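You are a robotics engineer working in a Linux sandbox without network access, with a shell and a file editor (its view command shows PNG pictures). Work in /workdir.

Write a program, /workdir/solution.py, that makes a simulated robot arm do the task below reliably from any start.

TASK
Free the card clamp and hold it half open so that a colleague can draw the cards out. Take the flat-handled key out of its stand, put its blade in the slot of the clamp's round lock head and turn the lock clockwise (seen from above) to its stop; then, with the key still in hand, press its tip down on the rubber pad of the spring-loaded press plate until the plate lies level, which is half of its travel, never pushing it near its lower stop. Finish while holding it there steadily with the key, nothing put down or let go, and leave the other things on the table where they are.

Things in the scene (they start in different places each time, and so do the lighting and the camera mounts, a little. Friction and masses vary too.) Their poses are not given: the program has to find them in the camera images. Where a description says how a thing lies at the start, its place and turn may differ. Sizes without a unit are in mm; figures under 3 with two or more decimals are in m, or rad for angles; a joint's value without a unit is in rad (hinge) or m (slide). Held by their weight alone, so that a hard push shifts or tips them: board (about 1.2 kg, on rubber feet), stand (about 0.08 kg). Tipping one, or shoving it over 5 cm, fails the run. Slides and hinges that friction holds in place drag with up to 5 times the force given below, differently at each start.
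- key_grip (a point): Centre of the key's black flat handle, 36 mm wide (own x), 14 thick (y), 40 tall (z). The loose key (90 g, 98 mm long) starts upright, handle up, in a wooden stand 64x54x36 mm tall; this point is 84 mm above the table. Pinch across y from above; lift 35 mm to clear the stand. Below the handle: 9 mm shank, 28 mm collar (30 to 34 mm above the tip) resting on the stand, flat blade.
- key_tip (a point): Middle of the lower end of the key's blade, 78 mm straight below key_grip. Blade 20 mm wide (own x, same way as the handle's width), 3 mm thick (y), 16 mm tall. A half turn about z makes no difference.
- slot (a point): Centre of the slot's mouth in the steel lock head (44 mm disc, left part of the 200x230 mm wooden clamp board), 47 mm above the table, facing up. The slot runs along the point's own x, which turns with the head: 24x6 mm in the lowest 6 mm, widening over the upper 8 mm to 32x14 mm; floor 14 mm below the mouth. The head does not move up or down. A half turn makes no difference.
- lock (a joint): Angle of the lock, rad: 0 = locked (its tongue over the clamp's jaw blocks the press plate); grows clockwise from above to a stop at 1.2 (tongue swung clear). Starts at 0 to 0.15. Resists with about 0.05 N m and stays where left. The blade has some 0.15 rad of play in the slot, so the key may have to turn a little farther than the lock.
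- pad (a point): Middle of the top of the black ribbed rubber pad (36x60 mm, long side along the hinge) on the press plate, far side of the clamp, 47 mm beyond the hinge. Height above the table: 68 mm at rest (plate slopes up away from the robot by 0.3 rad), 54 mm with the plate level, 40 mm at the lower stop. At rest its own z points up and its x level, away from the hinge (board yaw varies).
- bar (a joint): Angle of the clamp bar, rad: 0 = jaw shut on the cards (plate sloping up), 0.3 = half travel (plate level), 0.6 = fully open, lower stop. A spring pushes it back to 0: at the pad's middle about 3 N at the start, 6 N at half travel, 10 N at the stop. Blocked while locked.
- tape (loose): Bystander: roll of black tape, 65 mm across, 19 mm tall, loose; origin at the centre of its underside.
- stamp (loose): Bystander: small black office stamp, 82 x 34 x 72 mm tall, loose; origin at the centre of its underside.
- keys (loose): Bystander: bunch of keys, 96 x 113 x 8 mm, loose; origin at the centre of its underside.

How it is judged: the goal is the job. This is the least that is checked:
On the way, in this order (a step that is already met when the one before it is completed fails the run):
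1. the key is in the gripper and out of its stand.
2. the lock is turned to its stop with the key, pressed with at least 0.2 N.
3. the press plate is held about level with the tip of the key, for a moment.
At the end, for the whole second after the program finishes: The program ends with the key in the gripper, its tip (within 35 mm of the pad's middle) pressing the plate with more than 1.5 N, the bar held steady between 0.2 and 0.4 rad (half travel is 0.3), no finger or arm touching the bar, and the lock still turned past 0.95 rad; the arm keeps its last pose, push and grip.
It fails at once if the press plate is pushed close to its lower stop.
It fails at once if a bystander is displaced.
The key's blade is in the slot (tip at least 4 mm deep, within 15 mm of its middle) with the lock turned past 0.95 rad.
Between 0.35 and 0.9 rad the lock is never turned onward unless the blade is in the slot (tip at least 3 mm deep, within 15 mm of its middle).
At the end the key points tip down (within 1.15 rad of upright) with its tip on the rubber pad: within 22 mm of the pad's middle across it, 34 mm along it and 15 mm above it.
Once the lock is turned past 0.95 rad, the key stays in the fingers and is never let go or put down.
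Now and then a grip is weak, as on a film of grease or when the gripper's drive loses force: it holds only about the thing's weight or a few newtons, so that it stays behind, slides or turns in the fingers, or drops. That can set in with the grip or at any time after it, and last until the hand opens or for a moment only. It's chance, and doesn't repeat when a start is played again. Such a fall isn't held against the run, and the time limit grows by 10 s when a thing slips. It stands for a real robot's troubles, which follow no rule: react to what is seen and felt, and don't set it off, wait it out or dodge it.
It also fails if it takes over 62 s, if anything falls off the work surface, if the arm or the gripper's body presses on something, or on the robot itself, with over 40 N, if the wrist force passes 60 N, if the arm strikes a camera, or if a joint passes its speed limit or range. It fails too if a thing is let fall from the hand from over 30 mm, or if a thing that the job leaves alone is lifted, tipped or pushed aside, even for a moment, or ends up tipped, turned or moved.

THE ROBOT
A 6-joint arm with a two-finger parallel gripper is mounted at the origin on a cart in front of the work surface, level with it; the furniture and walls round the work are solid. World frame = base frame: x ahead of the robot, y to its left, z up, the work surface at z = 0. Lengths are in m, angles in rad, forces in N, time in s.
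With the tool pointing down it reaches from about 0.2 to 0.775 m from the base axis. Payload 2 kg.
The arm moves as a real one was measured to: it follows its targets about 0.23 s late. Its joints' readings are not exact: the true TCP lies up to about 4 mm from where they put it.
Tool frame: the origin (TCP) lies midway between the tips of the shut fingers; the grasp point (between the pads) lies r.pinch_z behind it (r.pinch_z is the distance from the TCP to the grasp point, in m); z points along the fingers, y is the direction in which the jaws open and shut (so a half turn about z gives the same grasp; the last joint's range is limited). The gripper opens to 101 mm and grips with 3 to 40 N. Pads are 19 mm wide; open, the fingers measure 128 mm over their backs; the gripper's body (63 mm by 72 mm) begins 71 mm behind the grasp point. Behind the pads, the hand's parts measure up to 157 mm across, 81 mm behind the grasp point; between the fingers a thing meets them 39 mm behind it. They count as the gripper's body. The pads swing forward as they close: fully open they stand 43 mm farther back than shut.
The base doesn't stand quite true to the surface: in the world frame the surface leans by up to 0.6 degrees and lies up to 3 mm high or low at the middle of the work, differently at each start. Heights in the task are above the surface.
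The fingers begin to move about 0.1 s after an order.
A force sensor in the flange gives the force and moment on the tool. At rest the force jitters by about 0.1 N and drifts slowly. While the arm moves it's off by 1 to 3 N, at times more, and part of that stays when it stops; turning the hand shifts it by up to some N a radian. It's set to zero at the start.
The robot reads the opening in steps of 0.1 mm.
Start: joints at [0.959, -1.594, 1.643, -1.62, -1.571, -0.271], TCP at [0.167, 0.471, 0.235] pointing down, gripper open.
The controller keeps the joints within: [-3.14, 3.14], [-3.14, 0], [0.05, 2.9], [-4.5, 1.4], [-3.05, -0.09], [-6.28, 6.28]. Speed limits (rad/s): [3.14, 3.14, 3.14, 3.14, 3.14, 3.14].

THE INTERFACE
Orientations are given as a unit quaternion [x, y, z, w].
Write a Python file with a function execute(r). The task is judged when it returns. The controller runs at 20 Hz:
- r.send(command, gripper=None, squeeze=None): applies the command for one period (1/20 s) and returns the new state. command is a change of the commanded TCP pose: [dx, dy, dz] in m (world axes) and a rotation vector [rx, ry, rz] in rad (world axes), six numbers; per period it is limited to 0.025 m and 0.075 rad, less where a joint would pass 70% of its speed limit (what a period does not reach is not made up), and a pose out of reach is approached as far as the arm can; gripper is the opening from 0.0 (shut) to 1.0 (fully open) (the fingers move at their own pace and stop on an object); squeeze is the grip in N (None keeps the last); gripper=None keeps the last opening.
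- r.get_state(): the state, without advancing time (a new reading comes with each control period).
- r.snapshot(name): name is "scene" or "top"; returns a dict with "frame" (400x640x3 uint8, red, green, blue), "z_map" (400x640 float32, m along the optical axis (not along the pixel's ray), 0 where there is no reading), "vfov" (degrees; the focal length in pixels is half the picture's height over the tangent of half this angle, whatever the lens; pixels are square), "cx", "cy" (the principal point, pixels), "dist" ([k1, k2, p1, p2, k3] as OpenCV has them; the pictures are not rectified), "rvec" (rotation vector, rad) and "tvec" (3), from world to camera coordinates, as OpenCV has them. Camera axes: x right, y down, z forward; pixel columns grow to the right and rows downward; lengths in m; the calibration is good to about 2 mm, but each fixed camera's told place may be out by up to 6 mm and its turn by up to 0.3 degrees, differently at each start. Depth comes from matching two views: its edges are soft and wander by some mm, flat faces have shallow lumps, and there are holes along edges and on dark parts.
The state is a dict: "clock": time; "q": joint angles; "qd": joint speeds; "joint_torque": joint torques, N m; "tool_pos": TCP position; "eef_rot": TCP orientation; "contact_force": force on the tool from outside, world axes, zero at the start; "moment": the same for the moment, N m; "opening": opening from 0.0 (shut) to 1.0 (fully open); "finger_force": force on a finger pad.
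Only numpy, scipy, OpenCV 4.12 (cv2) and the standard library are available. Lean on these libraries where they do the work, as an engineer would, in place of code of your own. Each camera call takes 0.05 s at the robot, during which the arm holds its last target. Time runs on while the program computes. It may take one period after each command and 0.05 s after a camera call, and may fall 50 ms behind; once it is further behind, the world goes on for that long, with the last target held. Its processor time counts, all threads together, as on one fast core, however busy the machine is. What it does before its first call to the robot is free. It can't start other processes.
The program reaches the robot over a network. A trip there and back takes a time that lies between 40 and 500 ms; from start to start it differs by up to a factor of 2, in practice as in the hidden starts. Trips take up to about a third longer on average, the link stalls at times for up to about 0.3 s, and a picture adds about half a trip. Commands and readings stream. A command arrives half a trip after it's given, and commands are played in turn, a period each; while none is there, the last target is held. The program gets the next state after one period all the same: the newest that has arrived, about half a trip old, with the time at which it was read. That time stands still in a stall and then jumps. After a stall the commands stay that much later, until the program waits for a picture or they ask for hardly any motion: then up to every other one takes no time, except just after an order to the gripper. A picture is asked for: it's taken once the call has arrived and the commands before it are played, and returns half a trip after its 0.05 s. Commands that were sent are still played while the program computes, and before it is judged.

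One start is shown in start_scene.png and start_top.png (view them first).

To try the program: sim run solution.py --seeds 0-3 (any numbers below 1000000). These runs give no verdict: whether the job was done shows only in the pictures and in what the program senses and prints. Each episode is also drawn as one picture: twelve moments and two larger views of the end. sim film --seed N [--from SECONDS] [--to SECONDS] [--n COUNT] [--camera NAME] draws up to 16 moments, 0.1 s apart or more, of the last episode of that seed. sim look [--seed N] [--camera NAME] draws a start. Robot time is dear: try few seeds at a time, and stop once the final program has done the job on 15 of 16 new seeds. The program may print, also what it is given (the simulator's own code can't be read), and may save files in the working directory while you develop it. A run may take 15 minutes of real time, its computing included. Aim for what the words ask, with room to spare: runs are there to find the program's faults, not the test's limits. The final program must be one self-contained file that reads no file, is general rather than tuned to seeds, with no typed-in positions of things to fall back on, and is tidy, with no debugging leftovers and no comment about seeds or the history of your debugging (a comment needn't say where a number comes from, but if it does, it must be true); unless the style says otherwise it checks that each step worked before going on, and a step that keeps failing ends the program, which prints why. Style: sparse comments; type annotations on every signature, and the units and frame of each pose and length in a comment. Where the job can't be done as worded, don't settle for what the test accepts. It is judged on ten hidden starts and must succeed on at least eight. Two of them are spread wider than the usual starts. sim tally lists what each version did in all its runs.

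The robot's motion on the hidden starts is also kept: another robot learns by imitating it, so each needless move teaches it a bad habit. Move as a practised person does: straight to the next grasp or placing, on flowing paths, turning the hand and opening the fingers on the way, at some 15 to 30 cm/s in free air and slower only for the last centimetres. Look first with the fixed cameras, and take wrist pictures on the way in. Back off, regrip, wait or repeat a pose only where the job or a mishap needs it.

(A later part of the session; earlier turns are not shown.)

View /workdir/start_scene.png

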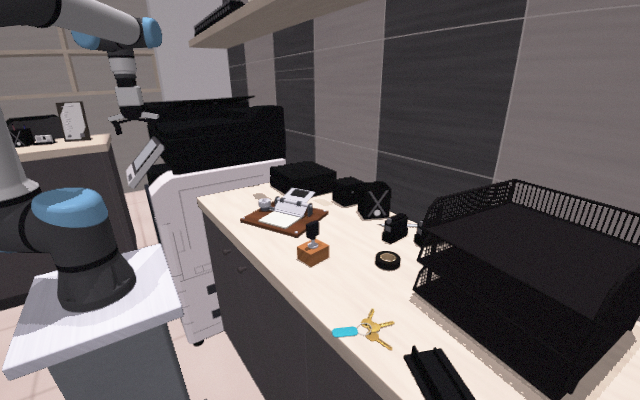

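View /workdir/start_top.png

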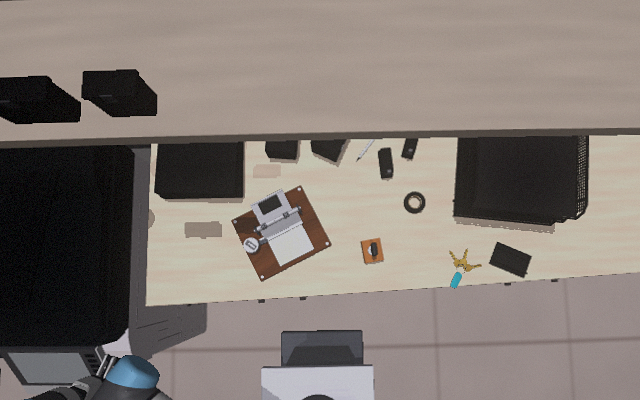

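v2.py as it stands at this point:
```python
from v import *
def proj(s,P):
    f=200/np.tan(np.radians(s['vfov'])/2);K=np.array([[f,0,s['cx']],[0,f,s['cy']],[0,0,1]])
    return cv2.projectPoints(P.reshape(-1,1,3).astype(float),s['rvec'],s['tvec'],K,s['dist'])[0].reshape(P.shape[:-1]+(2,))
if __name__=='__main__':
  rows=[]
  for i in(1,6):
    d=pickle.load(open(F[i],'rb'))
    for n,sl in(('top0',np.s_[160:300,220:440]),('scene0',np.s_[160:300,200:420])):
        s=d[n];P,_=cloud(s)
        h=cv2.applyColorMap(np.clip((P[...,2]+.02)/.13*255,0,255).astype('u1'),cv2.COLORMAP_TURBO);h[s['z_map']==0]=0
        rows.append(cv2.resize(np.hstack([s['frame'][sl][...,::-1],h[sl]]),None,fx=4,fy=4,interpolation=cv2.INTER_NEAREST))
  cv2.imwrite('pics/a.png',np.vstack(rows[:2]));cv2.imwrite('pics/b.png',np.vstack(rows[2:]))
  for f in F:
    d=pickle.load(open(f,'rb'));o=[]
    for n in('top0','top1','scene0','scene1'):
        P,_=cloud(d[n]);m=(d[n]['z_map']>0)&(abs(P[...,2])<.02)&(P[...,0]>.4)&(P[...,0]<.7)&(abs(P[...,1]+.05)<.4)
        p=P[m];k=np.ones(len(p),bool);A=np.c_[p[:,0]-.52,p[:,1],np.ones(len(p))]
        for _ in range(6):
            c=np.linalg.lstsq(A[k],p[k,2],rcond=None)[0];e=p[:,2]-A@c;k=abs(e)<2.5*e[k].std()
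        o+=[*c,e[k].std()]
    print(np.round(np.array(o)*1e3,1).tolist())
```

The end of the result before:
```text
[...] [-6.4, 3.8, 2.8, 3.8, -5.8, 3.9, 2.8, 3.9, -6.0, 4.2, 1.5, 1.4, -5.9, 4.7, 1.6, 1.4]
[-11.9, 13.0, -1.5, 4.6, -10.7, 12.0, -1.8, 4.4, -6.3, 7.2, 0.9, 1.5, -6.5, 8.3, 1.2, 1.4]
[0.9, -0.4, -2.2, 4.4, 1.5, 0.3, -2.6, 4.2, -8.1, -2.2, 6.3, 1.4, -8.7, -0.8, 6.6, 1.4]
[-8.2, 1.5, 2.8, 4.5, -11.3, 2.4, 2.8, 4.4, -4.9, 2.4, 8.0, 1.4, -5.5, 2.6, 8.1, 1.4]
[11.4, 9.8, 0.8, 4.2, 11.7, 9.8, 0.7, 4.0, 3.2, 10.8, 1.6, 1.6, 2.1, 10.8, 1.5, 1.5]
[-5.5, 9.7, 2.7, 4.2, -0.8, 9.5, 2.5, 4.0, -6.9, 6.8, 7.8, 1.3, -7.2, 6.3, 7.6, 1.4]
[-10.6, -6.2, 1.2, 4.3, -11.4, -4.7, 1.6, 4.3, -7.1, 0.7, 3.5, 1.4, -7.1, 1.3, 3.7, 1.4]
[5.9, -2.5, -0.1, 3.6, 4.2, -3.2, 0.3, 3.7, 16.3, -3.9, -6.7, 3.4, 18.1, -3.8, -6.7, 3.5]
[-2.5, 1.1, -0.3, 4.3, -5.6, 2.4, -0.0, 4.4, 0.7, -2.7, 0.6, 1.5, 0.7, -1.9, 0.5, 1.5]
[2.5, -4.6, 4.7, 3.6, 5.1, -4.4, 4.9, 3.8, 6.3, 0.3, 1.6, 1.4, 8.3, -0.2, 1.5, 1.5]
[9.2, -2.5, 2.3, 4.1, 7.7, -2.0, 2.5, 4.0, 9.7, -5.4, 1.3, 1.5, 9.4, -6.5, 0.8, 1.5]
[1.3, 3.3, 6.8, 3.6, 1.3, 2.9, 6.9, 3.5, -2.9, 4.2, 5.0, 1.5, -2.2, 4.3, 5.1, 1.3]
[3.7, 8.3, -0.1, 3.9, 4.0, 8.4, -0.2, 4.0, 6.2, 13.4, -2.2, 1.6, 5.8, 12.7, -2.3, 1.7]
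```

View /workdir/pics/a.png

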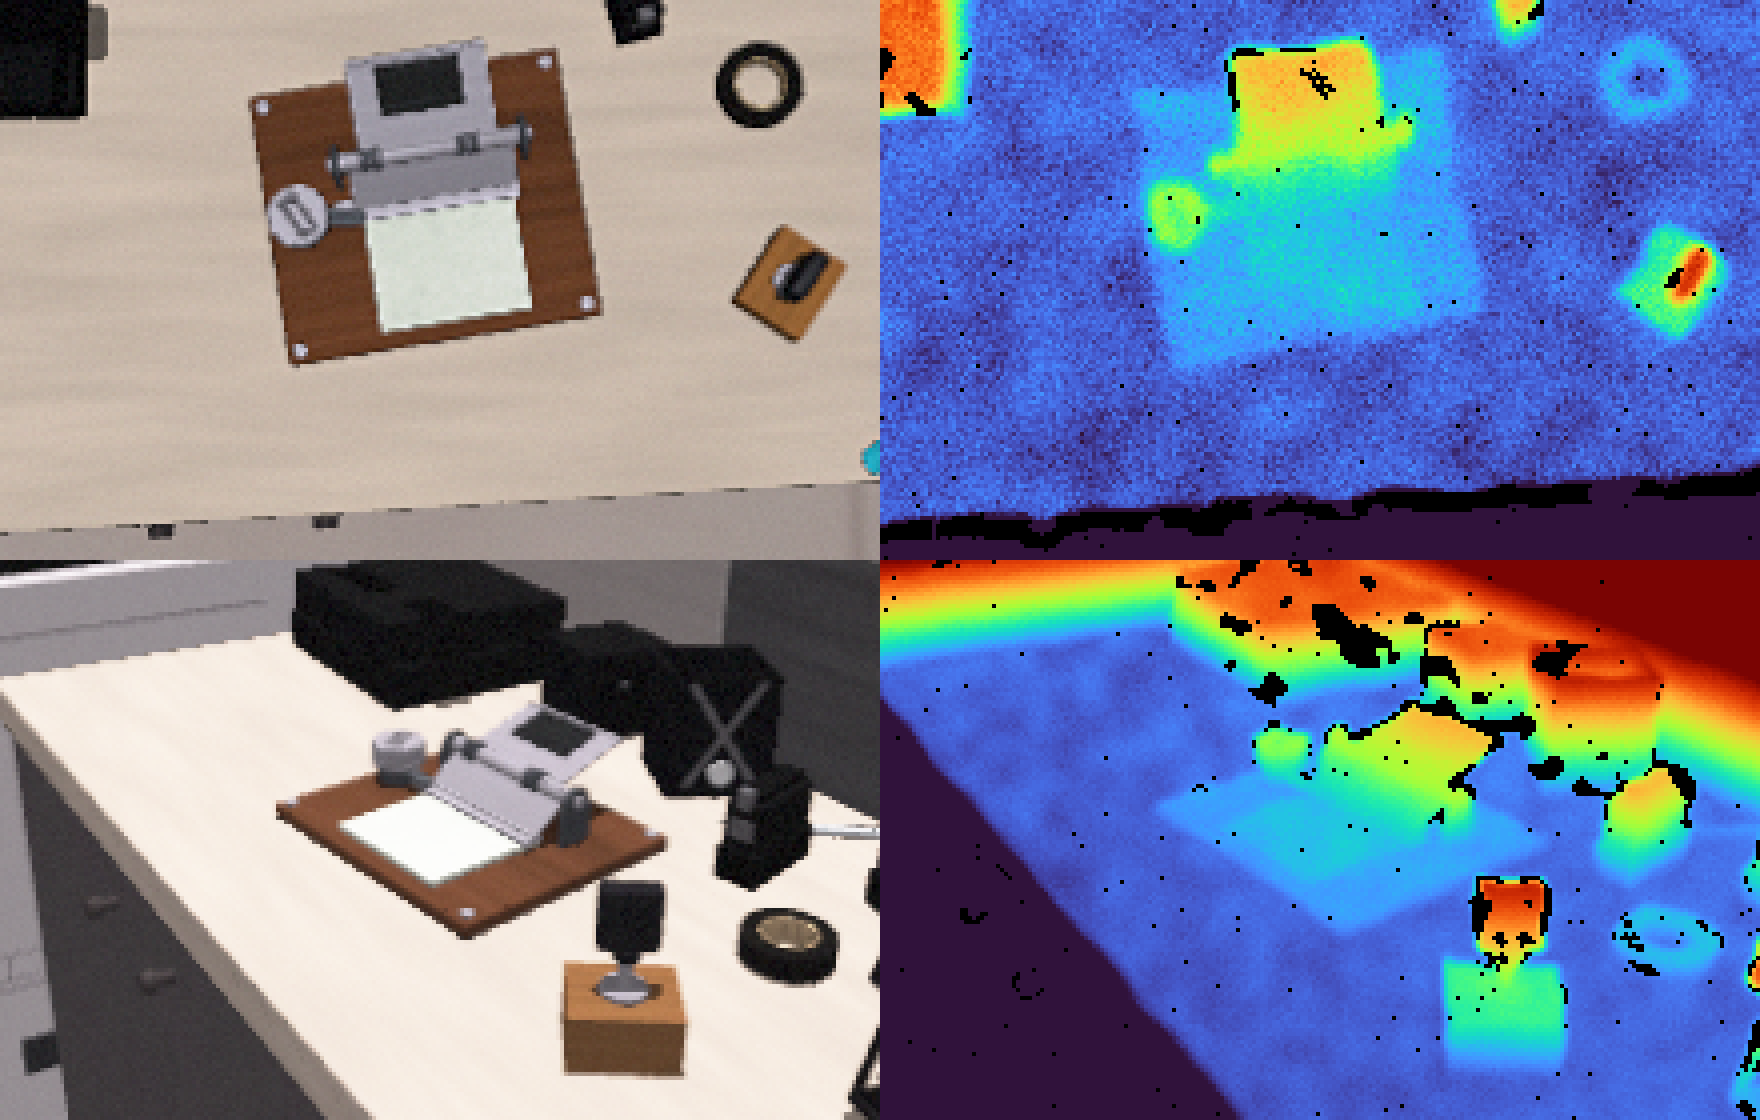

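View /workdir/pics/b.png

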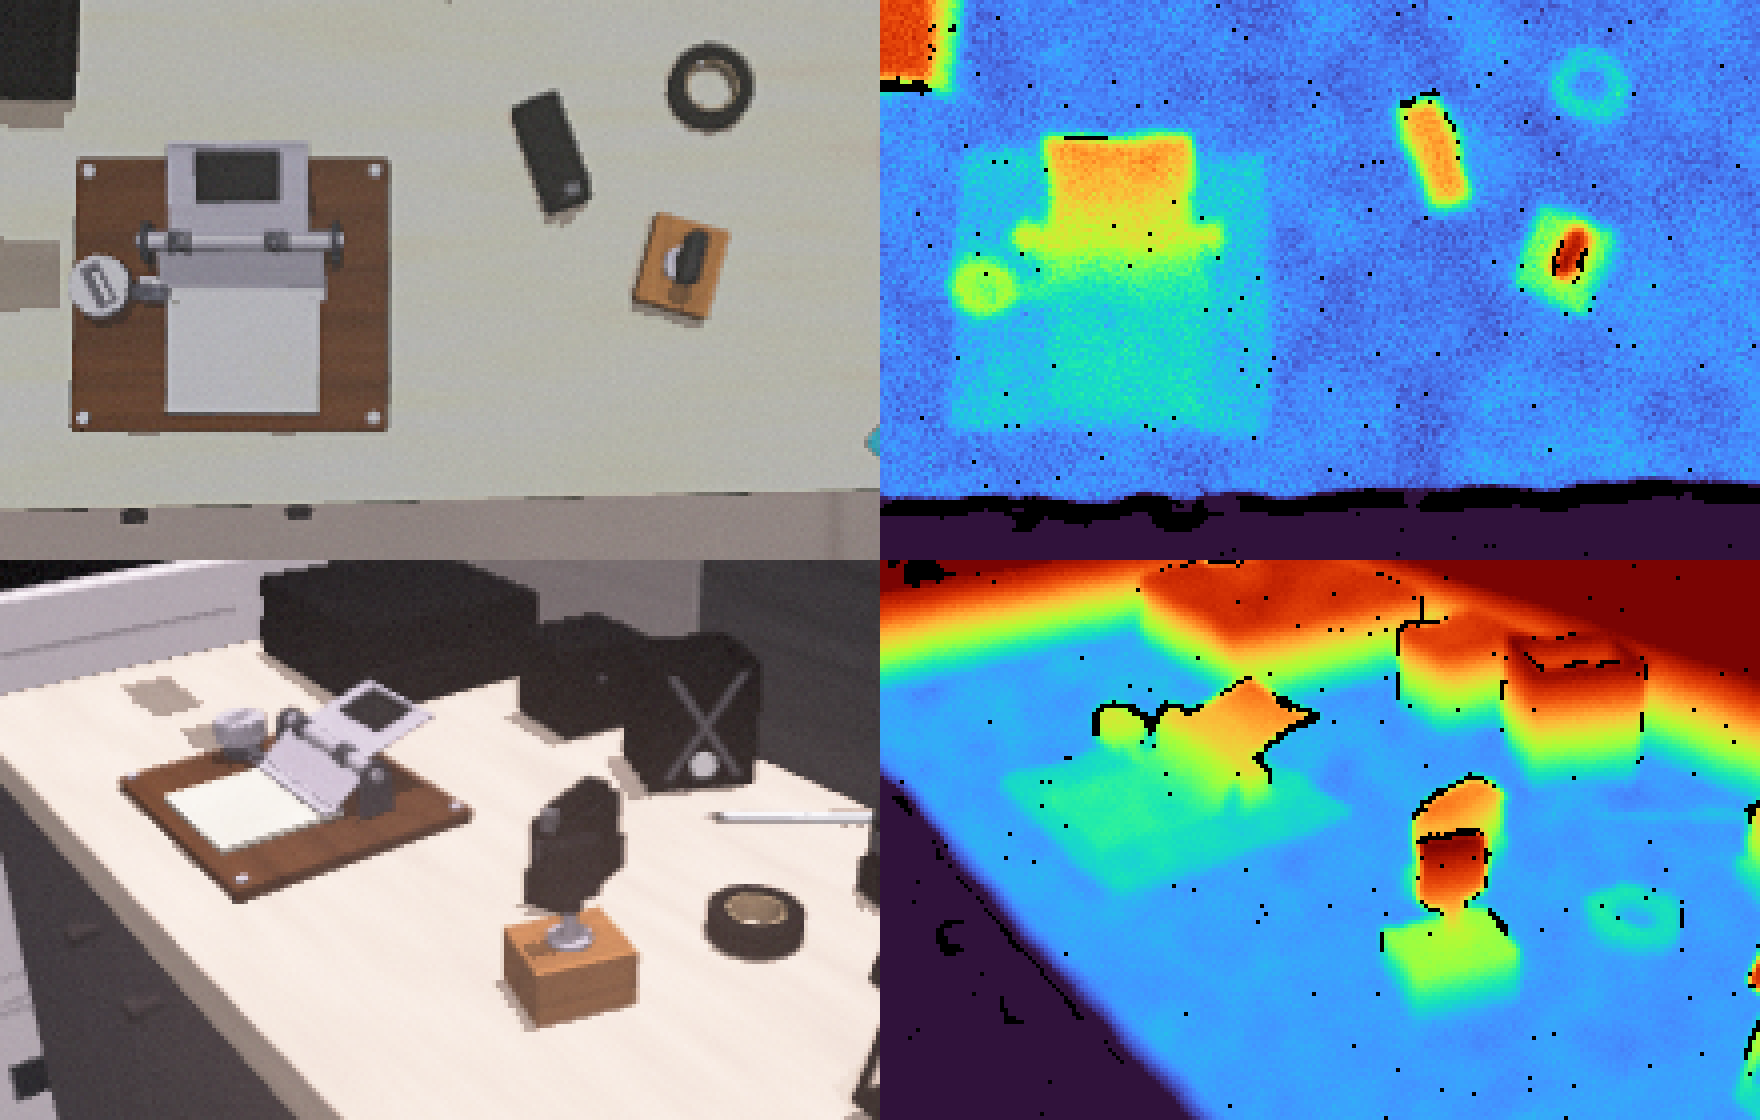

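```bash
cd /workdir; cat > v3.py <<'E'
from v2 import *
def plane(s):
    P,_=cloud(s);m=(s['z_map']>0)&(abs(P[...,2])<.02)&(P[...,0]>.42)&(P[...,0]<.7)&(abs(P[...,1]+.05)<.4)
    p=P[m];k=np.ones(len(p),bool);A=np.c_[p[:,0],p[:,1],np.ones(len(p))]
    for _ in range(6):
        c=np.linalg.lstsq(A[k],p[k,2],rcond=None)[0];e=p[:,2]-A@c;k=abs(e)<2*e[k].std()
    return c
def ortho(s,c,o,yaw,h,half,res):
    a=np.arange(half,-half,-res)-res/2;X,Y=np.meshgrid(a,a,indexing='ij')
    x=o[0]+np.cos(yaw)*X-np.sin(yaw)*Y;y=o[1]+np.sin(yaw)*X+np.cos(yaw)*Y
    uv=proj(s,np.dstack([x,y,c[0]*x+c[1]*y+c[2]+h])).astype('f4')
    return cv2.remap(s['frame'],uv,None,cv2.INTER_CUBIC)
if __name__=='__main__':
  acc={h:[] for h in(.012,.047,.068)};Hs=[];st=[]
  for f in F:
    d=pickle.load(open(f,'rb'));s=d['top0'];c=plane(s)
    im=ortho(s,c,(.55,0),0,.012,.4,.001).astype(float)+1
    m=((im[...,0]/im[...,1]>1.25)).astype('u1')
    m=cv2.morphologyEx(m,cv2.MORPH_OPEN,np.ones((5,5)));m=cv2.morphologyEx(m,cv2.MORPH_CLOSE,np.ones((5,5)))
    cs=sorted(cv2.findContours(m,0,1)[0],key=lambda k:-cv2.contourArea(cv2.convexHull(k)))
    (u,v),(w,h),a=cv2.minAreaRect(cs[0])
    if a>45:a-=90;w,h=h,w
    o=(.95-(v+.5)*.001,.4-(u+.5)*.001);yaw=-np.radians(a);print(np.round(o,3),round(yaw,2),w,h)
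    if abs(w-230)>6 or abs(h-200)>6: continue
    for h in acc: acc[h].append(ortho(s,c,o,yaw,h,.13,.0005))
    for n in('scene0','top0'):
      P,_=cloud(d[n]);cc=plane(d[n]);P[...,2]-=P[...,0]*cc[0]+P[...,1]*cc[1]+cc[2]
      q=(P[...,:2]-o)@np.array([[np.cos(yaw),-np.sin(yaw)],[np.sin(yaw),np.cos(yaw)]])
      Hs.append([np.median(P[...,2][(np.hypot(*(q-pt).transpose(2,0,1))<.012)&(d[n]['z_map']>0)]) for pt in((-.06,-.09),(-.05,0),(0,.094),(.08,0))])
  print(np.nanmean(Hs[0::2],0),np.nanmean(Hs[1::2],0))
  out=np.hstack([np.mean(acc[h],0) for h in acc]).astype('u1');cv2.imwrite('pics/a.png',out[...,::-1])
  np.save('data/avg.npy',out)
E
python3 v3.py
```

View /workdir/pics/a.png

```text
[ 0.581 -0.001] -0.62 229.19833374023438 198.78990173339844
[ 0.57  -0.042] 0.15 229.3454132080078 199.7374267578125
[0.483 0.065] -0.11 229.26031494140625 198.86952209472656
[0.555 0.114] 0.22 228.21011352539062 198.413818359375
[0.49  0.131] -0.03 228.1640167236328 197.09100341796875
[0.583 0.077] -0.24 229.705322265625 198.19015502929688
[0.499 0.088] 0.02 227.8410186767578 196.8109893798828
[0.545 0.011] -0.18 228.98187255859375 198.948974609375
[0.554 0.043] 0.15 227.82142639160156 198.1022491455078
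[ 0.497 -0.044] -0.09 228.1500701904297 198.63540649414062
[ 0.574 -0.031] -0.04 228.05764770507812 198.6011962890625
[0.55  0.109] 0.15 229.9830322265625 199.21682739257812
[0.531 0.028] 0.24 228.11663818359375 198.46780395507812
[ 0.547 -0.036] -0.5 227.77325439453125 198.2803192138672
[ 0.593 -0.016] -0.11 227.40054321289062 197.68862915039062
[0.557 0.015] -0.54 227.10293579101562 197.48468017578125
[0.01254476 0.01845478 0.04080757 0.06132472] [0.01182081 0.01797823 0.16703623 0.55537564]
numpy/_core/fromnumeric.py:3860: RuntimeWarning: Mean of empty slice.
  return _methods._mean(a, axis=axis, dtype=dtype,
numpy/_core/_methods.py:144: RuntimeWarning: invalid value encountered in scalar divide
  ret = ret.dtype.type(ret / rcount)
```

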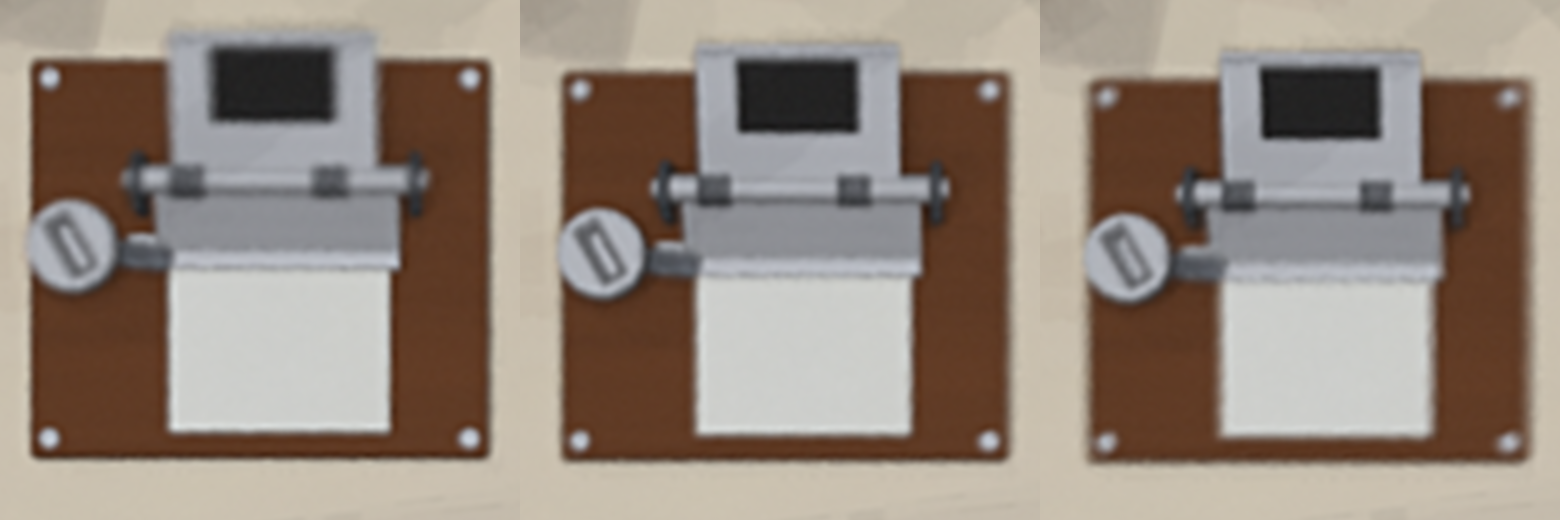

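```bash
cd /workdir; cat > exp1.py <<'E'
import pickle,time,cv2,numpy as np
from scipy.spatial.transform import Rotation as Ro
def proj(s,P):
    f=200/np.tan(np.radians(s['vfov'])/2);K=np.array([[f,0,s['cx']],[0,f,s['cy']],[0,0,1]])
    return cv2.projectPoints(P.reshape(-1,1,3).astype(float),s['rvec'],s['tvec'],K,s['dist'])[0].reshape(P.shape[:-1]+(2,))
def execute(r):
    s=r.get_state();p=s['tool_pos'].copy();M=Ro.from_quat(s['eef_rot']).as_matrix();yaw=np.arctan2(M[1,0],M[0,0])
    cur=np.r_[p,yaw];log=[];shots=[]
    def go(t,T,g):
        nonlocal cur
        a=cur.copy();n=int(T*20)
        for i in range(1,n+1):
            u=i/n;x=a+(np.array(t)-a)*(10*u**3-15*u**4+6*u**5);d=x-cur;cur=x
            log.append((cur,r.send([*d[:3],0,0,d[3]],gripper=g)))
    def shot():
        for _ in range(10): log.append((cur,r.send(np.zeros(6))))
        shots.append((r.snapshot('top'),r.snapshot('scene'),r.get_state()))
    shots.append((r.snapshot('top'),r.snapshot('scene'),r.get_state()))
    go([.5,-.2,.135,-.3],3.5,.5);shot()
    go([.5,-.2,.135,-.3],.6,1.);shot()
    go([.52,.1,.15,.6],2,.14);shot()
    pickle.dump((log,shots),open('/workdir/data/h%d.pkl'%time.time_ns(),'wb'))
E
sim run exp1.py --seeds 1-2; cat > v4.py <<'E'
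from v2 import *
log,sh=pickle.load(open(sorted(glob.glob('data/h*'))[0],'rb'))
for c,s in log[::4]: print(round(s['clock'],2),c.round(3),s['tool_pos'].round(4),s['contact_force'].round(2),s['moment'].round(3),round(s['opening'],3))
for k in(0,1):
  cols=[]
  for t in sh[1:]:
    s=t[k];u,v=proj(s,t[2]['tool_pos']+[0,0,.08]).astype(int);sl=np.s_[v-60:v+60,u-65:u+65]
    P,_=cloud(s);z=P[...,2]/.5 if k==0 else (s['z_map']-.5)/.6
    h=cv2.applyColorMap(np.clip(z*255,0,255).astype('u1'),cv2.COLORMAP_TURBO);h[s['z_map']==0]=0
    cols.append(cv2.resize(np.vstack([s['frame'][sl][...,::-1],h[sl]]),None,fx=4.5,fy=4.5,interpolation=0))
  cv2.imwrite('pics/%s.png'%'ab'[k],np.hstack(cols))
P,_=cloud(sh[0][0]);h=cv2.applyColorMap(np.clip(P[...,2]/.5*255,0,255).astype('u1'),cv2.COLORMAP_TURBO)
for x in np.arange(0,1,.1):
  for y in np.arange(-.6,.8,.1):
    m=(abs(P[...,0]-x)<.004)&(abs(P[...,1]-y)<.004)&(sh[0][0]['z_map']>0);h[m]=255
cv2.imwrite('pics/c.png',cv2.resize(h,None,fx=2,fy=2))
Q=np.vstack([cloud(s)[0][s['z_map']>0] for s in sh[0][:2]])
for x in np.arange(.9,.1,-.05): print('%.2f'%x,' '.join('%3d'%(1e2*max([0,*Q[(abs(Q[:,0]-x)<.025)&(abs(Q[:,1]-y)<.025)&(Q[:,2]<.9),2]])) for y in np.arange(.7,-.61,-.05)))
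E
python3 v4.py
```

View /workdir/pics/a.png

View /workdir/pics/b.png

```text
seed 1: ran (10.58 s)
  peaks (forces smoothed over 0.04 s; joint_speed as a share of its limit): {'wrist_N': 0.5, 'joint_speed': 0.35}
seed 2: ran (10.2 s)
  peaks (forces smoothed over 0.04 s; joint_speed as a share of its limit): {'wrist_N': 0.49, 'joint_speed': 0.35}
seed 1 drawn, picture: /workdir/pics/film_18_1.png
seed 2 drawn, picture: /workdir/pics/film_18_2.png
2 run
0.34 [0.167 0.471 0.235 1.23 ] [0.1671 0.4712 0.235 ] [-0.15 -0.    0.05] [-0.006  0.003  0.001] 1.0
0.54 [0.168 0.469 0.235 1.225] [0.1672 0.4712 0.235 ] [ 0.06 -0.15 -0.04] [-0.003 -0.014  0.01 ] 0.957
0.74 [0.173 0.46  0.233 1.203] [0.1678 0.4699 0.2348] [ 0.01  0.47 -0.05] [ 0.037  0.007 -0.001] 0.748
0.94 [0.183 0.439 0.23  1.157] [0.1709 0.4636 0.2338] [-0.81  0.36  0.43] [ 0.047  0.013 -0.003] 0.5
1.14 [0.199 0.407 0.225 1.083] [0.1787 0.4482 0.2316] [-0.77 -0.39  1.35] [ 0.052  0.022 -0.021] 0.5
1.34 [0.221 0.362 0.219 0.98 ] [0.1924 0.4214 0.2278] [-0.23 -0.5  -1.62] [0.063 0.033 0.006] 0.5
1.54 [0.249 0.306 0.21  0.853] [0.2124 0.3823 0.2221] [-0.59  1.47 -1.93] [ 0.06   0.023 -0.009] 0.5
1.74 [0.281 0.241 0.201 0.706] [0.2383 0.3319 0.2147] [-1.08 -0.98 -0.25] [ 0.044  0.014 -0.01 ] 0.5
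1.94 [0.316 0.172 0.19  0.547] [0.2689 0.272  0.2057] [-3.22  0.07 -0.48] [ 0.032  0.009 -0.006] 0.5
2.14 [0.351 0.1   0.18  0.383] [0.3026 0.2056 0.1956] [-1.04 -0.47  0.39] [ 0.005  0.    -0.01 ] 0.5
2.34 [0.386 0.03  0.169 0.224] [0.3378 0.1358 0.1849] [-0.65 -0.17  0.11] [ 0.009 -0.006 -0.031] 0.5
2.54 [ 0.418 -0.035  0.16   0.077] [0.3724 0.0658 0.1746] [-0.77 -0.64  1.17] [ 0.002 -0.031 -0.018] 0.5
2.74 [ 0.446 -0.091  0.151 -0.05 ] [ 0.4049 -0.001   0.1649] [-0.27  0.79 -1.8 ] [-0.03  -0.034 -0.024] 0.5
2.94 [ 0.468 -0.135  0.145 -0.153] [ 0.4338 -0.0612  0.1562] [-1.44 -0.15 -0.26] [-0.039 -0.037 -0.017] 0.5
3.14 [ 0.484 -0.168  0.14  -0.227] [ 0.4579 -0.1117  0.1487] [-1.49 -2.1   0.56] [-0.055 -0.047 -0.016] 0.5
3.34 [ 0.494 -0.188  0.137 -0.273] [ 0.4764 -0.1506  0.1427] [ 0.18 -1.54  1.33] [-0.068 -0.043 -0.017] 0.5
3.54 [ 0.499 -0.198  0.135 -0.295] [ 0.489  -0.1771  0.1386] [ 0.15 -0.1   0.24] [-0.043 -0.045 -0.026] 0.5
3.74 [ 0.5   -0.2    0.135 -0.3  ] [ 0.4962 -0.1921  0.1362] [-1.52 -1.29 -0.08] [-0.047 -0.037 -0.025] 0.5
3.94 [ 0.5   -0.2    0.135 -0.3  ] [ 0.4991 -0.1981  0.1353] [-0.9  -0.02  0.41] [-0.02  -0.027 -0.029] 0.5
4.14 [ 0.5   -0.2    0.135 -0.3  ] [ 0.4998 -0.1996  0.135 ] [-1.82 -0.66  0.25] [-0.01  -0.014 -0.017] 0.5
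4.67 [ 0.5   -0.2    0.135 -0.3  ] [ 0.5   -0.2    0.135] [-1.34 -0.47  0.36] [-0.008 -0.02  -0.013] 0.5
4.87 [ 0.5   -0.2    0.135 -0.3  ] [ 0.5   -0.2    0.135] [-1.49 -0.42  0.55] [-0.013  0.004 -0.006] 0.582
5.07 [ 0.5   -0.2    0.135 -0.3  ] [ 0.5   -0.2    0.135] [-1.79 -0.65  0.32] [-0.006 -0.004 -0.016] 0.83
5.27 [ 0.5   -0.2    0.135 -0.3  ] [ 0.5   -0.2    0.135] [-1.29 -0.53  0.75] [-0.006 -0.002 -0.024] 0.996
5.47 [ 0.5   -0.2    0.135 -0.3  ] [ 0.5   -0.2    0.135] [-1.38 -0.32  0.56] [-0.011 -0.012 -0.011] 1.0
5.67 [ 0.5   -0.2    0.135 -0.3  ] [ 0.5   -0.2    0.135] [-1.45 -0.66  0.34] [-0.011 -0.023 -0.021] 1.0
6.19 [ 0.5   -0.199  0.135 -0.297] [ 0.5   -0.2    0.135] [-1.65 -0.3   0.68] [ 0.005 -0.002 -0.017] 1.0
6.39 [ 0.501 -0.188  0.136 -0.264] [ 0.5    -0.1993  0.135 ] [-1.59 -0.69 -0.29] [-0.039 -0.014 -0.025] 0.868
6.59 [ 0.503 -0.161  0.137 -0.182] [ 0.5005 -0.1925  0.1353] [-1.65 -1.78 -0.34] [-0.055 -0.022 -0.01 ] 0.597
6.79 [ 0.506 -0.117  0.139 -0.052] [ 0.502  -0.1724  0.1363] [-0.26 -0.52 -0.38] [-0.071 -0.014 -0.02 ] 0.288
6.99 [ 0.509 -0.064  0.142  0.108] [ 0.5048 -0.1368  0.1382] [-1.03 -2.85  0.04] [-0.056 -0.007 -0.009] 0.14
7.19 [ 0.513 -0.008  0.145  0.275] [ 0.5084 -0.0888  0.1406] [-0.01 -1.31 -0.14] [-0.029 -0.006 -0.027] 0.14
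7.39 [0.516 0.041 0.147 0.422] [ 0.5123 -0.035   0.1433] [-2.27 -1.02 -0.61] [ 0.015 -0.001 -0.018] 0.14
7.59 [0.518 0.076 0.149 0.529] [0.5156 0.0163 0.1459] [ 0.19 -1.59  1.76] [ 0.062 -0.003 -0.018] 0.14
7.79 [0.52  0.095 0.15  0.586] [0.5179 0.0578 0.1479] [-1.64  0.02 -0.04] [ 0.072  0.    -0.019] 0.14
7.99 [0.52 0.1  0.15 0.6 ] [0.5193 0.0845 0.1493] [-1.66  0.24  0.48] [ 0.073 -0.01  -0.017] 0.14
8.19 [0.52 0.1  0.15 0.6 ] [0.5199 0.0963 0.1498] [ 0.07 -0.99  0.03] [ 0.048 -0.012 -0.012] 0.14
8.39 [0.52 0.1  0.15 0.6 ] [0.52   0.0993 0.15  ] [-0.18 -0.97 -0.32] [ 0.007 -0.005 -0.012] 0.14
0.90   0   0   0   0   0   0   0   0   0   0   0   0   0   0   0   0   0   0   0   0   0   0   0   0   0   0   0
0.85  68  68  68  68  68  73  72  73  72  67  66  65  65  64  63  62  61  60  59  58  58  57  56  55  55  54  54
0.80  68  68  68  68  68  73  72  72  72  72  72  72  72  72  72  72  72  72  72  72  72  72  72  72  72  72  15
0.75  69  69  68  69  69  73  73  73  73  72  72  72  72  72  72  72  72  72  72  72  72  72  72  72  72  72  20
0.70  69  69  68  68  68  75  80  81  80  81  80  72  72  72  72  72  72  72  72  72  72  72  72  72  72  72  49
0.65  69  68  68  68  68  74  82  82  82  81  81  72  72  72  72  72  72  72  72  72  72  72  72  72  72  72  58
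0.60  73  72  71  70  69  73  72  72  72  72  72  72  72  72  72  72  72  72  72  72  72  72  72  72  72  72  16
0.55  38  38  39  39  29   1   1   1   1   1   1   2   2   2   3   5   5   8  10   2   1   0  16  15  16  16  16
0.50  38  38  39  29  29   1   1   1   1   1   1   1   1   2   2   2   1   8  10   3   1   0   0   0   0   1   0
0.45  38  38  39  29  29   1   1   1   1   1   1   1   1   1   2   2   1   0   0   0   1   1   0   0   2   2   1
0.40  37  38  38  29  29   1   1   1   1   1   1   1   1   1   0   1   1   1   0   0   0   1   0   0   0   2   2
0.35  36  38  38  29  29   1   1   1   1   1   0   1   0   0   0   0   0   0   0   0   0   0   0   0   0   0   0
0.30  28  28  28  28  28   0   0   0   0   0   0   0   0   0   0   0   0   0   0   0   0   0   0   0   0   0   0
0.25  33  33  33  33  33  55  32  60  61  60   0   0   0   0   0   0   0   0   0   0   0   0   0   0   0   0   0
0.20  22  39  40  36  61  62  57  61  61  61  59   0   0   0   0   0   0   0   0   0   0   0   0   0   0   0   0
0.15  31  31  51  51  48  53  53  55  55  54  58  58   0   0   0   0   1   0   0   0   0   0   0   0   0   0   0
```

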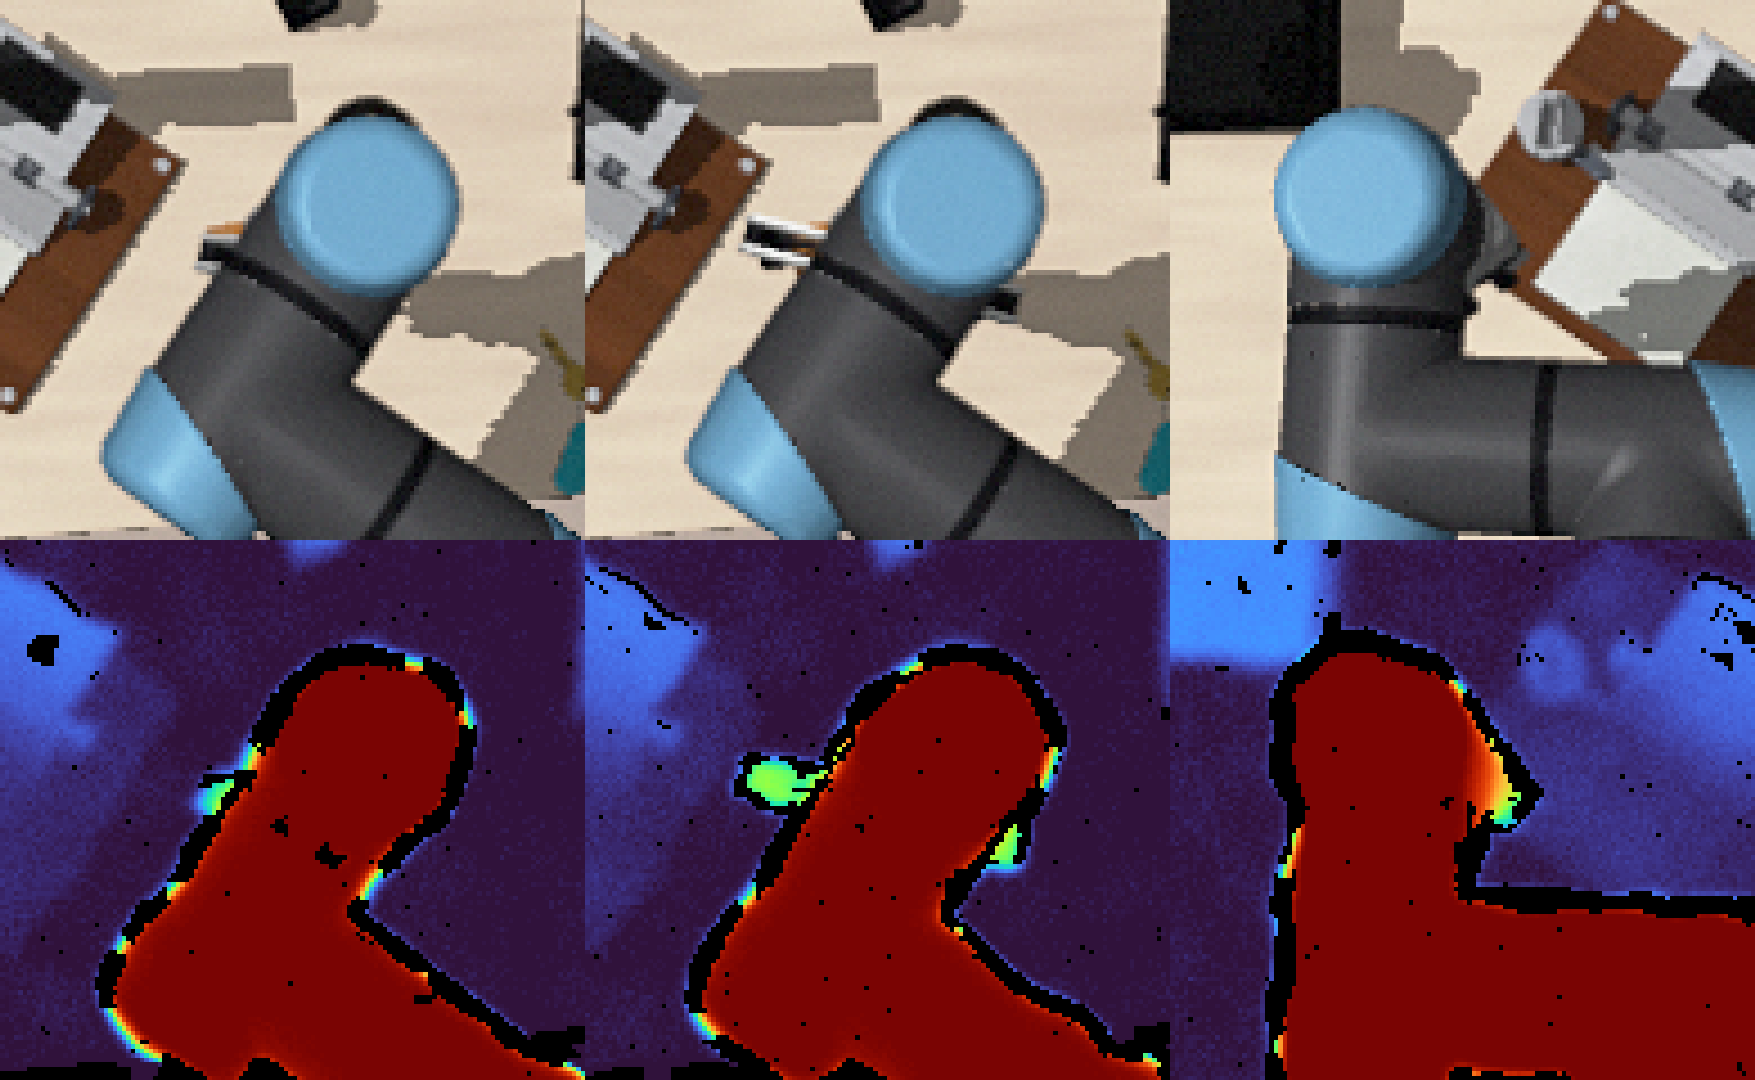

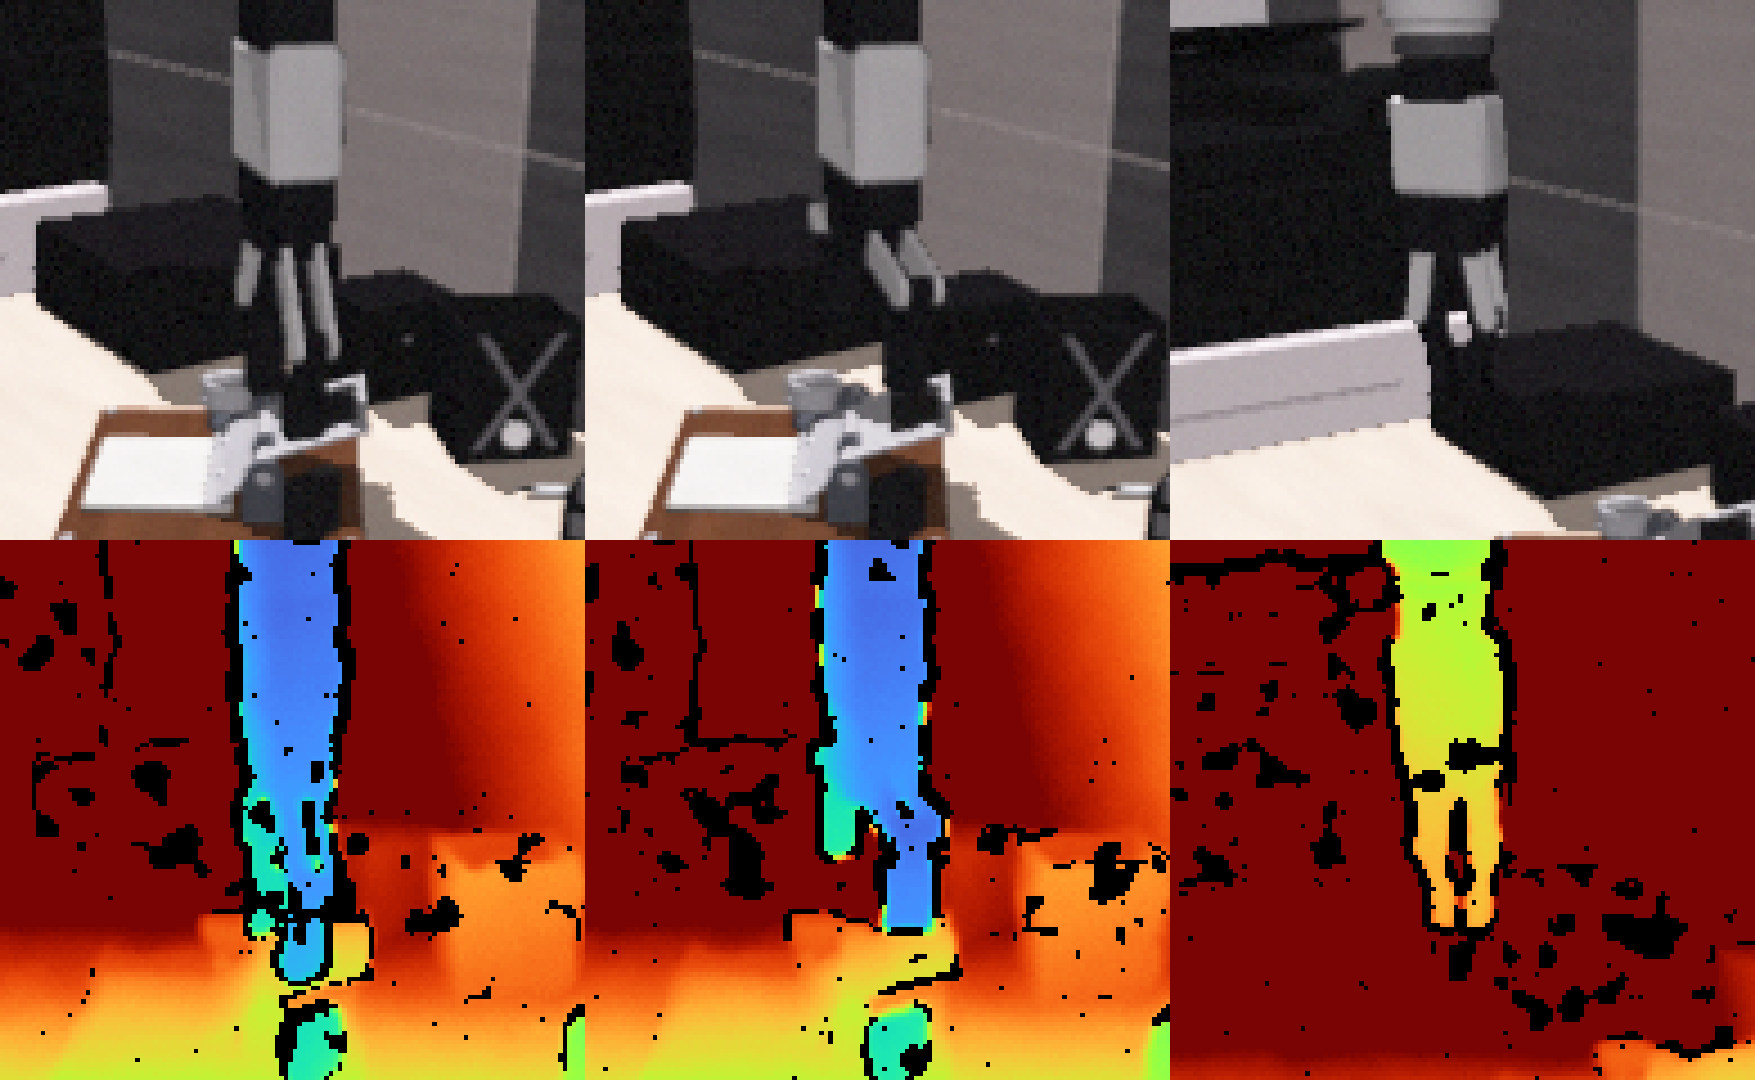

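```bash
cd /workdir; python3 - <<'E'
s=open('exp1.py').read()
a=s.index("    go([.5,-.2,.135,-.3],3.5");b=s.index("    pickle.dump")
s=s[:a]+"""    go([.42,.25,.17,.6],1.6,.5);shot()
    for t in([.6,.2,.17,.6],[.52,0,.17,0],[.58,-.3,.17,0],[.42,-.35,.17,0],[.42,-.1,.17,0]): go(t,1.4,.5);shot()
"""+s[b:].replace('data/h','data/c')
open('exp2.py','w').write(s)
E
sim run exp2.py --seeds 16-20 | grep -v drawn; cat > v5.py <<'E'
from v2 import *
from scipy.optimize import least_squares
D=[];tiles=[]
for f in sorted(glob.glob('data/c*')):
  log,sh=pickle.load(open(f,'rb'));row=[];tl=[]
  for top,sc,st in sh[1:]:
    p=st['tool_pos'];u,v=proj(top,p+[0,0,.41]).astype(int);sl=np.s_[v-35:v+35,u-35:u+35];im=top['frame'][sl].astype(float)
    b=(im[...,2]-im[...,0])/(im[...,2]+im[...,0]+20)
    m=(b>.1).astype('u1');n,l,stt,c=cv2.connectedComponentsWithStats(m);k=l[35,35]
    P,cam=cloud(top);core=cv2.erode((l==k).astype('u1'),np.ones((19,19)))>0
    h=np.median(P[sl][core][:,2])-p[2];rad=np.sqrt(stt[k,4]/np.pi)*np.median(top['z_map'][sl][core])/478.8
    row.append((top,p,st['q'][0],c[k]+[u-35,v-35]));print(round(h,4),round(rad,4),end=' | ')
    tl.append(cv2.resize(top['frame'][sl][...,::-1],None,fx=3.5,fy=3.5,interpolation=0))
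  print();D.append(row);tiles.append(np.hstack(tl))
cv2.imwrite('pics/a.png',np.vstack(tiles))
def res(x,pr=True):
  o=[]
  for i,row in enumerate(D):
    e=x[3+6*i:9+6*i]
    for top,p,q,c in row:
      w=p+[np.cos(q)*x[0]-np.sin(q)*x[1],np.sin(q)*x[0]+np.cos(q)*x[1],x[2]];cam=np.array([.38,-.07,1.37])
      w=w+e[:3]+np.cross(e[3:],w-cam);o+=list((proj(top,w)-c)/.25)
    if pr:o+=list(e/[.004,.004,.004,.003,.003,.003])
  return np.array(o)
r=least_squares(res,np.r_[0,0,.41,np.zeros(6*len(D))]);print(r.x[:3],np.sqrt(np.diag(np.linalg.inv(r.jac.T@r.jac)))[:3]);print((r.x[3:].reshape(-1,6)*1e3).round(1));print((res(r.x,False).reshape(len(D),-1)*.25*1.7).round(1))
E
python3 v5.py
```

View /workdir/pics/a.png

```text
seed 16: ran (15.39 s)
  peaks (forces smoothed over 0.04 s; joint_speed as a share of its limit): {'wrist_N': 0.9, 'joint_speed': 0.26}
seed 17: ran (15.58 s)
  peaks (forces smoothed over 0.04 s; joint_speed as a share of its limit): {'wrist_N': 0.89, 'joint_speed': 0.26}
seed 18: ran (15.4 s)
  peaks (forces smoothed over 0.04 s; joint_speed as a share of its limit): {'wrist_N': 0.89, 'joint_speed': 0.26}
seed 19: ran (15.72 s, 0.05 s of it while the program computed)
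  peaks (forces smoothed over 0.04 s; joint_speed as a share of its limit): {'wrist_N': 0.92, 'joint_speed': 0.26}
seed 20: ran (16.07 s)
  peaks (forces smoothed over 0.04 s; joint_speed as a share of its limit): {'wrist_N': 0.9, 'joint_speed': 0.26}
5 run
0.3869 0.0386 | 0.3872 0.0384 | 0.3871 0.037 | 0.3882 0.0379 | 0.3865 0.0381 | 0.3867 0.0369 | 
0.3856 0.0386 | 0.3852 0.0392 | 0.3858 0.0374 | 0.3855 0.038 | 0.3852 0.0379 | 0.3857 0.0371 | 
0.3873 0.0384 | 0.3875 0.0378 | 0.3874 0.0366 | 0.3868 0.0376 | 0.3869 0.0376 | 0.3866 0.0366 | 
0.3926 0.0387 | 0.3925 0.0395 | 0.3932 0.0373 | 0.3949 0.0379 | 0.3961 0.038 | 0.3948 0.0371 | 
0.3913 0.0387 | 0.392 0.0399 | 0.3925 0.0377 | 0.3937 0.0377 | 0.3932 0.0379 | 0.3919 0.0375 | 
[-0.00861975 -0.00188526  0.37659718] [0.00057772 0.00048319 0.00199635]
[[ 5.3  4.  -2.1  1.4 -2.   2.3]
 [ 4.7  1.9 -4.8  1.5 -2.1 -1.2]
 [-0.2  2.8 -0.2 -0.6  0.4 -1.5]
 [-0.  -1.9  2.1 -1.9 -1.2 -0.9]
 [ 1.6 -2.2  5.1 -3.7 -2.   1.2]]
[[-0.2  0.5  0.4 -0.2 -0.  -0.5  0.1 -0.3 -0.3  0.4  0.1  0.1]
 [-0.2  0.3  0.3  0.2 -0.4 -0.8  0.2 -0.1 -0.1  0.2  0.3  0.1]
 [-0.1  0.6  0.2 -0.2  0.4 -0.7 -0.2 -0.3 -0.3  0.3 -0.   0.3]
 [-0.6  0.1  0.3  0.8  0.2 -0.9  0.1 -0.2 -0.4  0.4  0.4 -0.1]
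 [-0.7  0.   0.5  0.5  0.2 -0.7 -0.1 -0.4 -0.6  0.4  0.5  0.2]]
```

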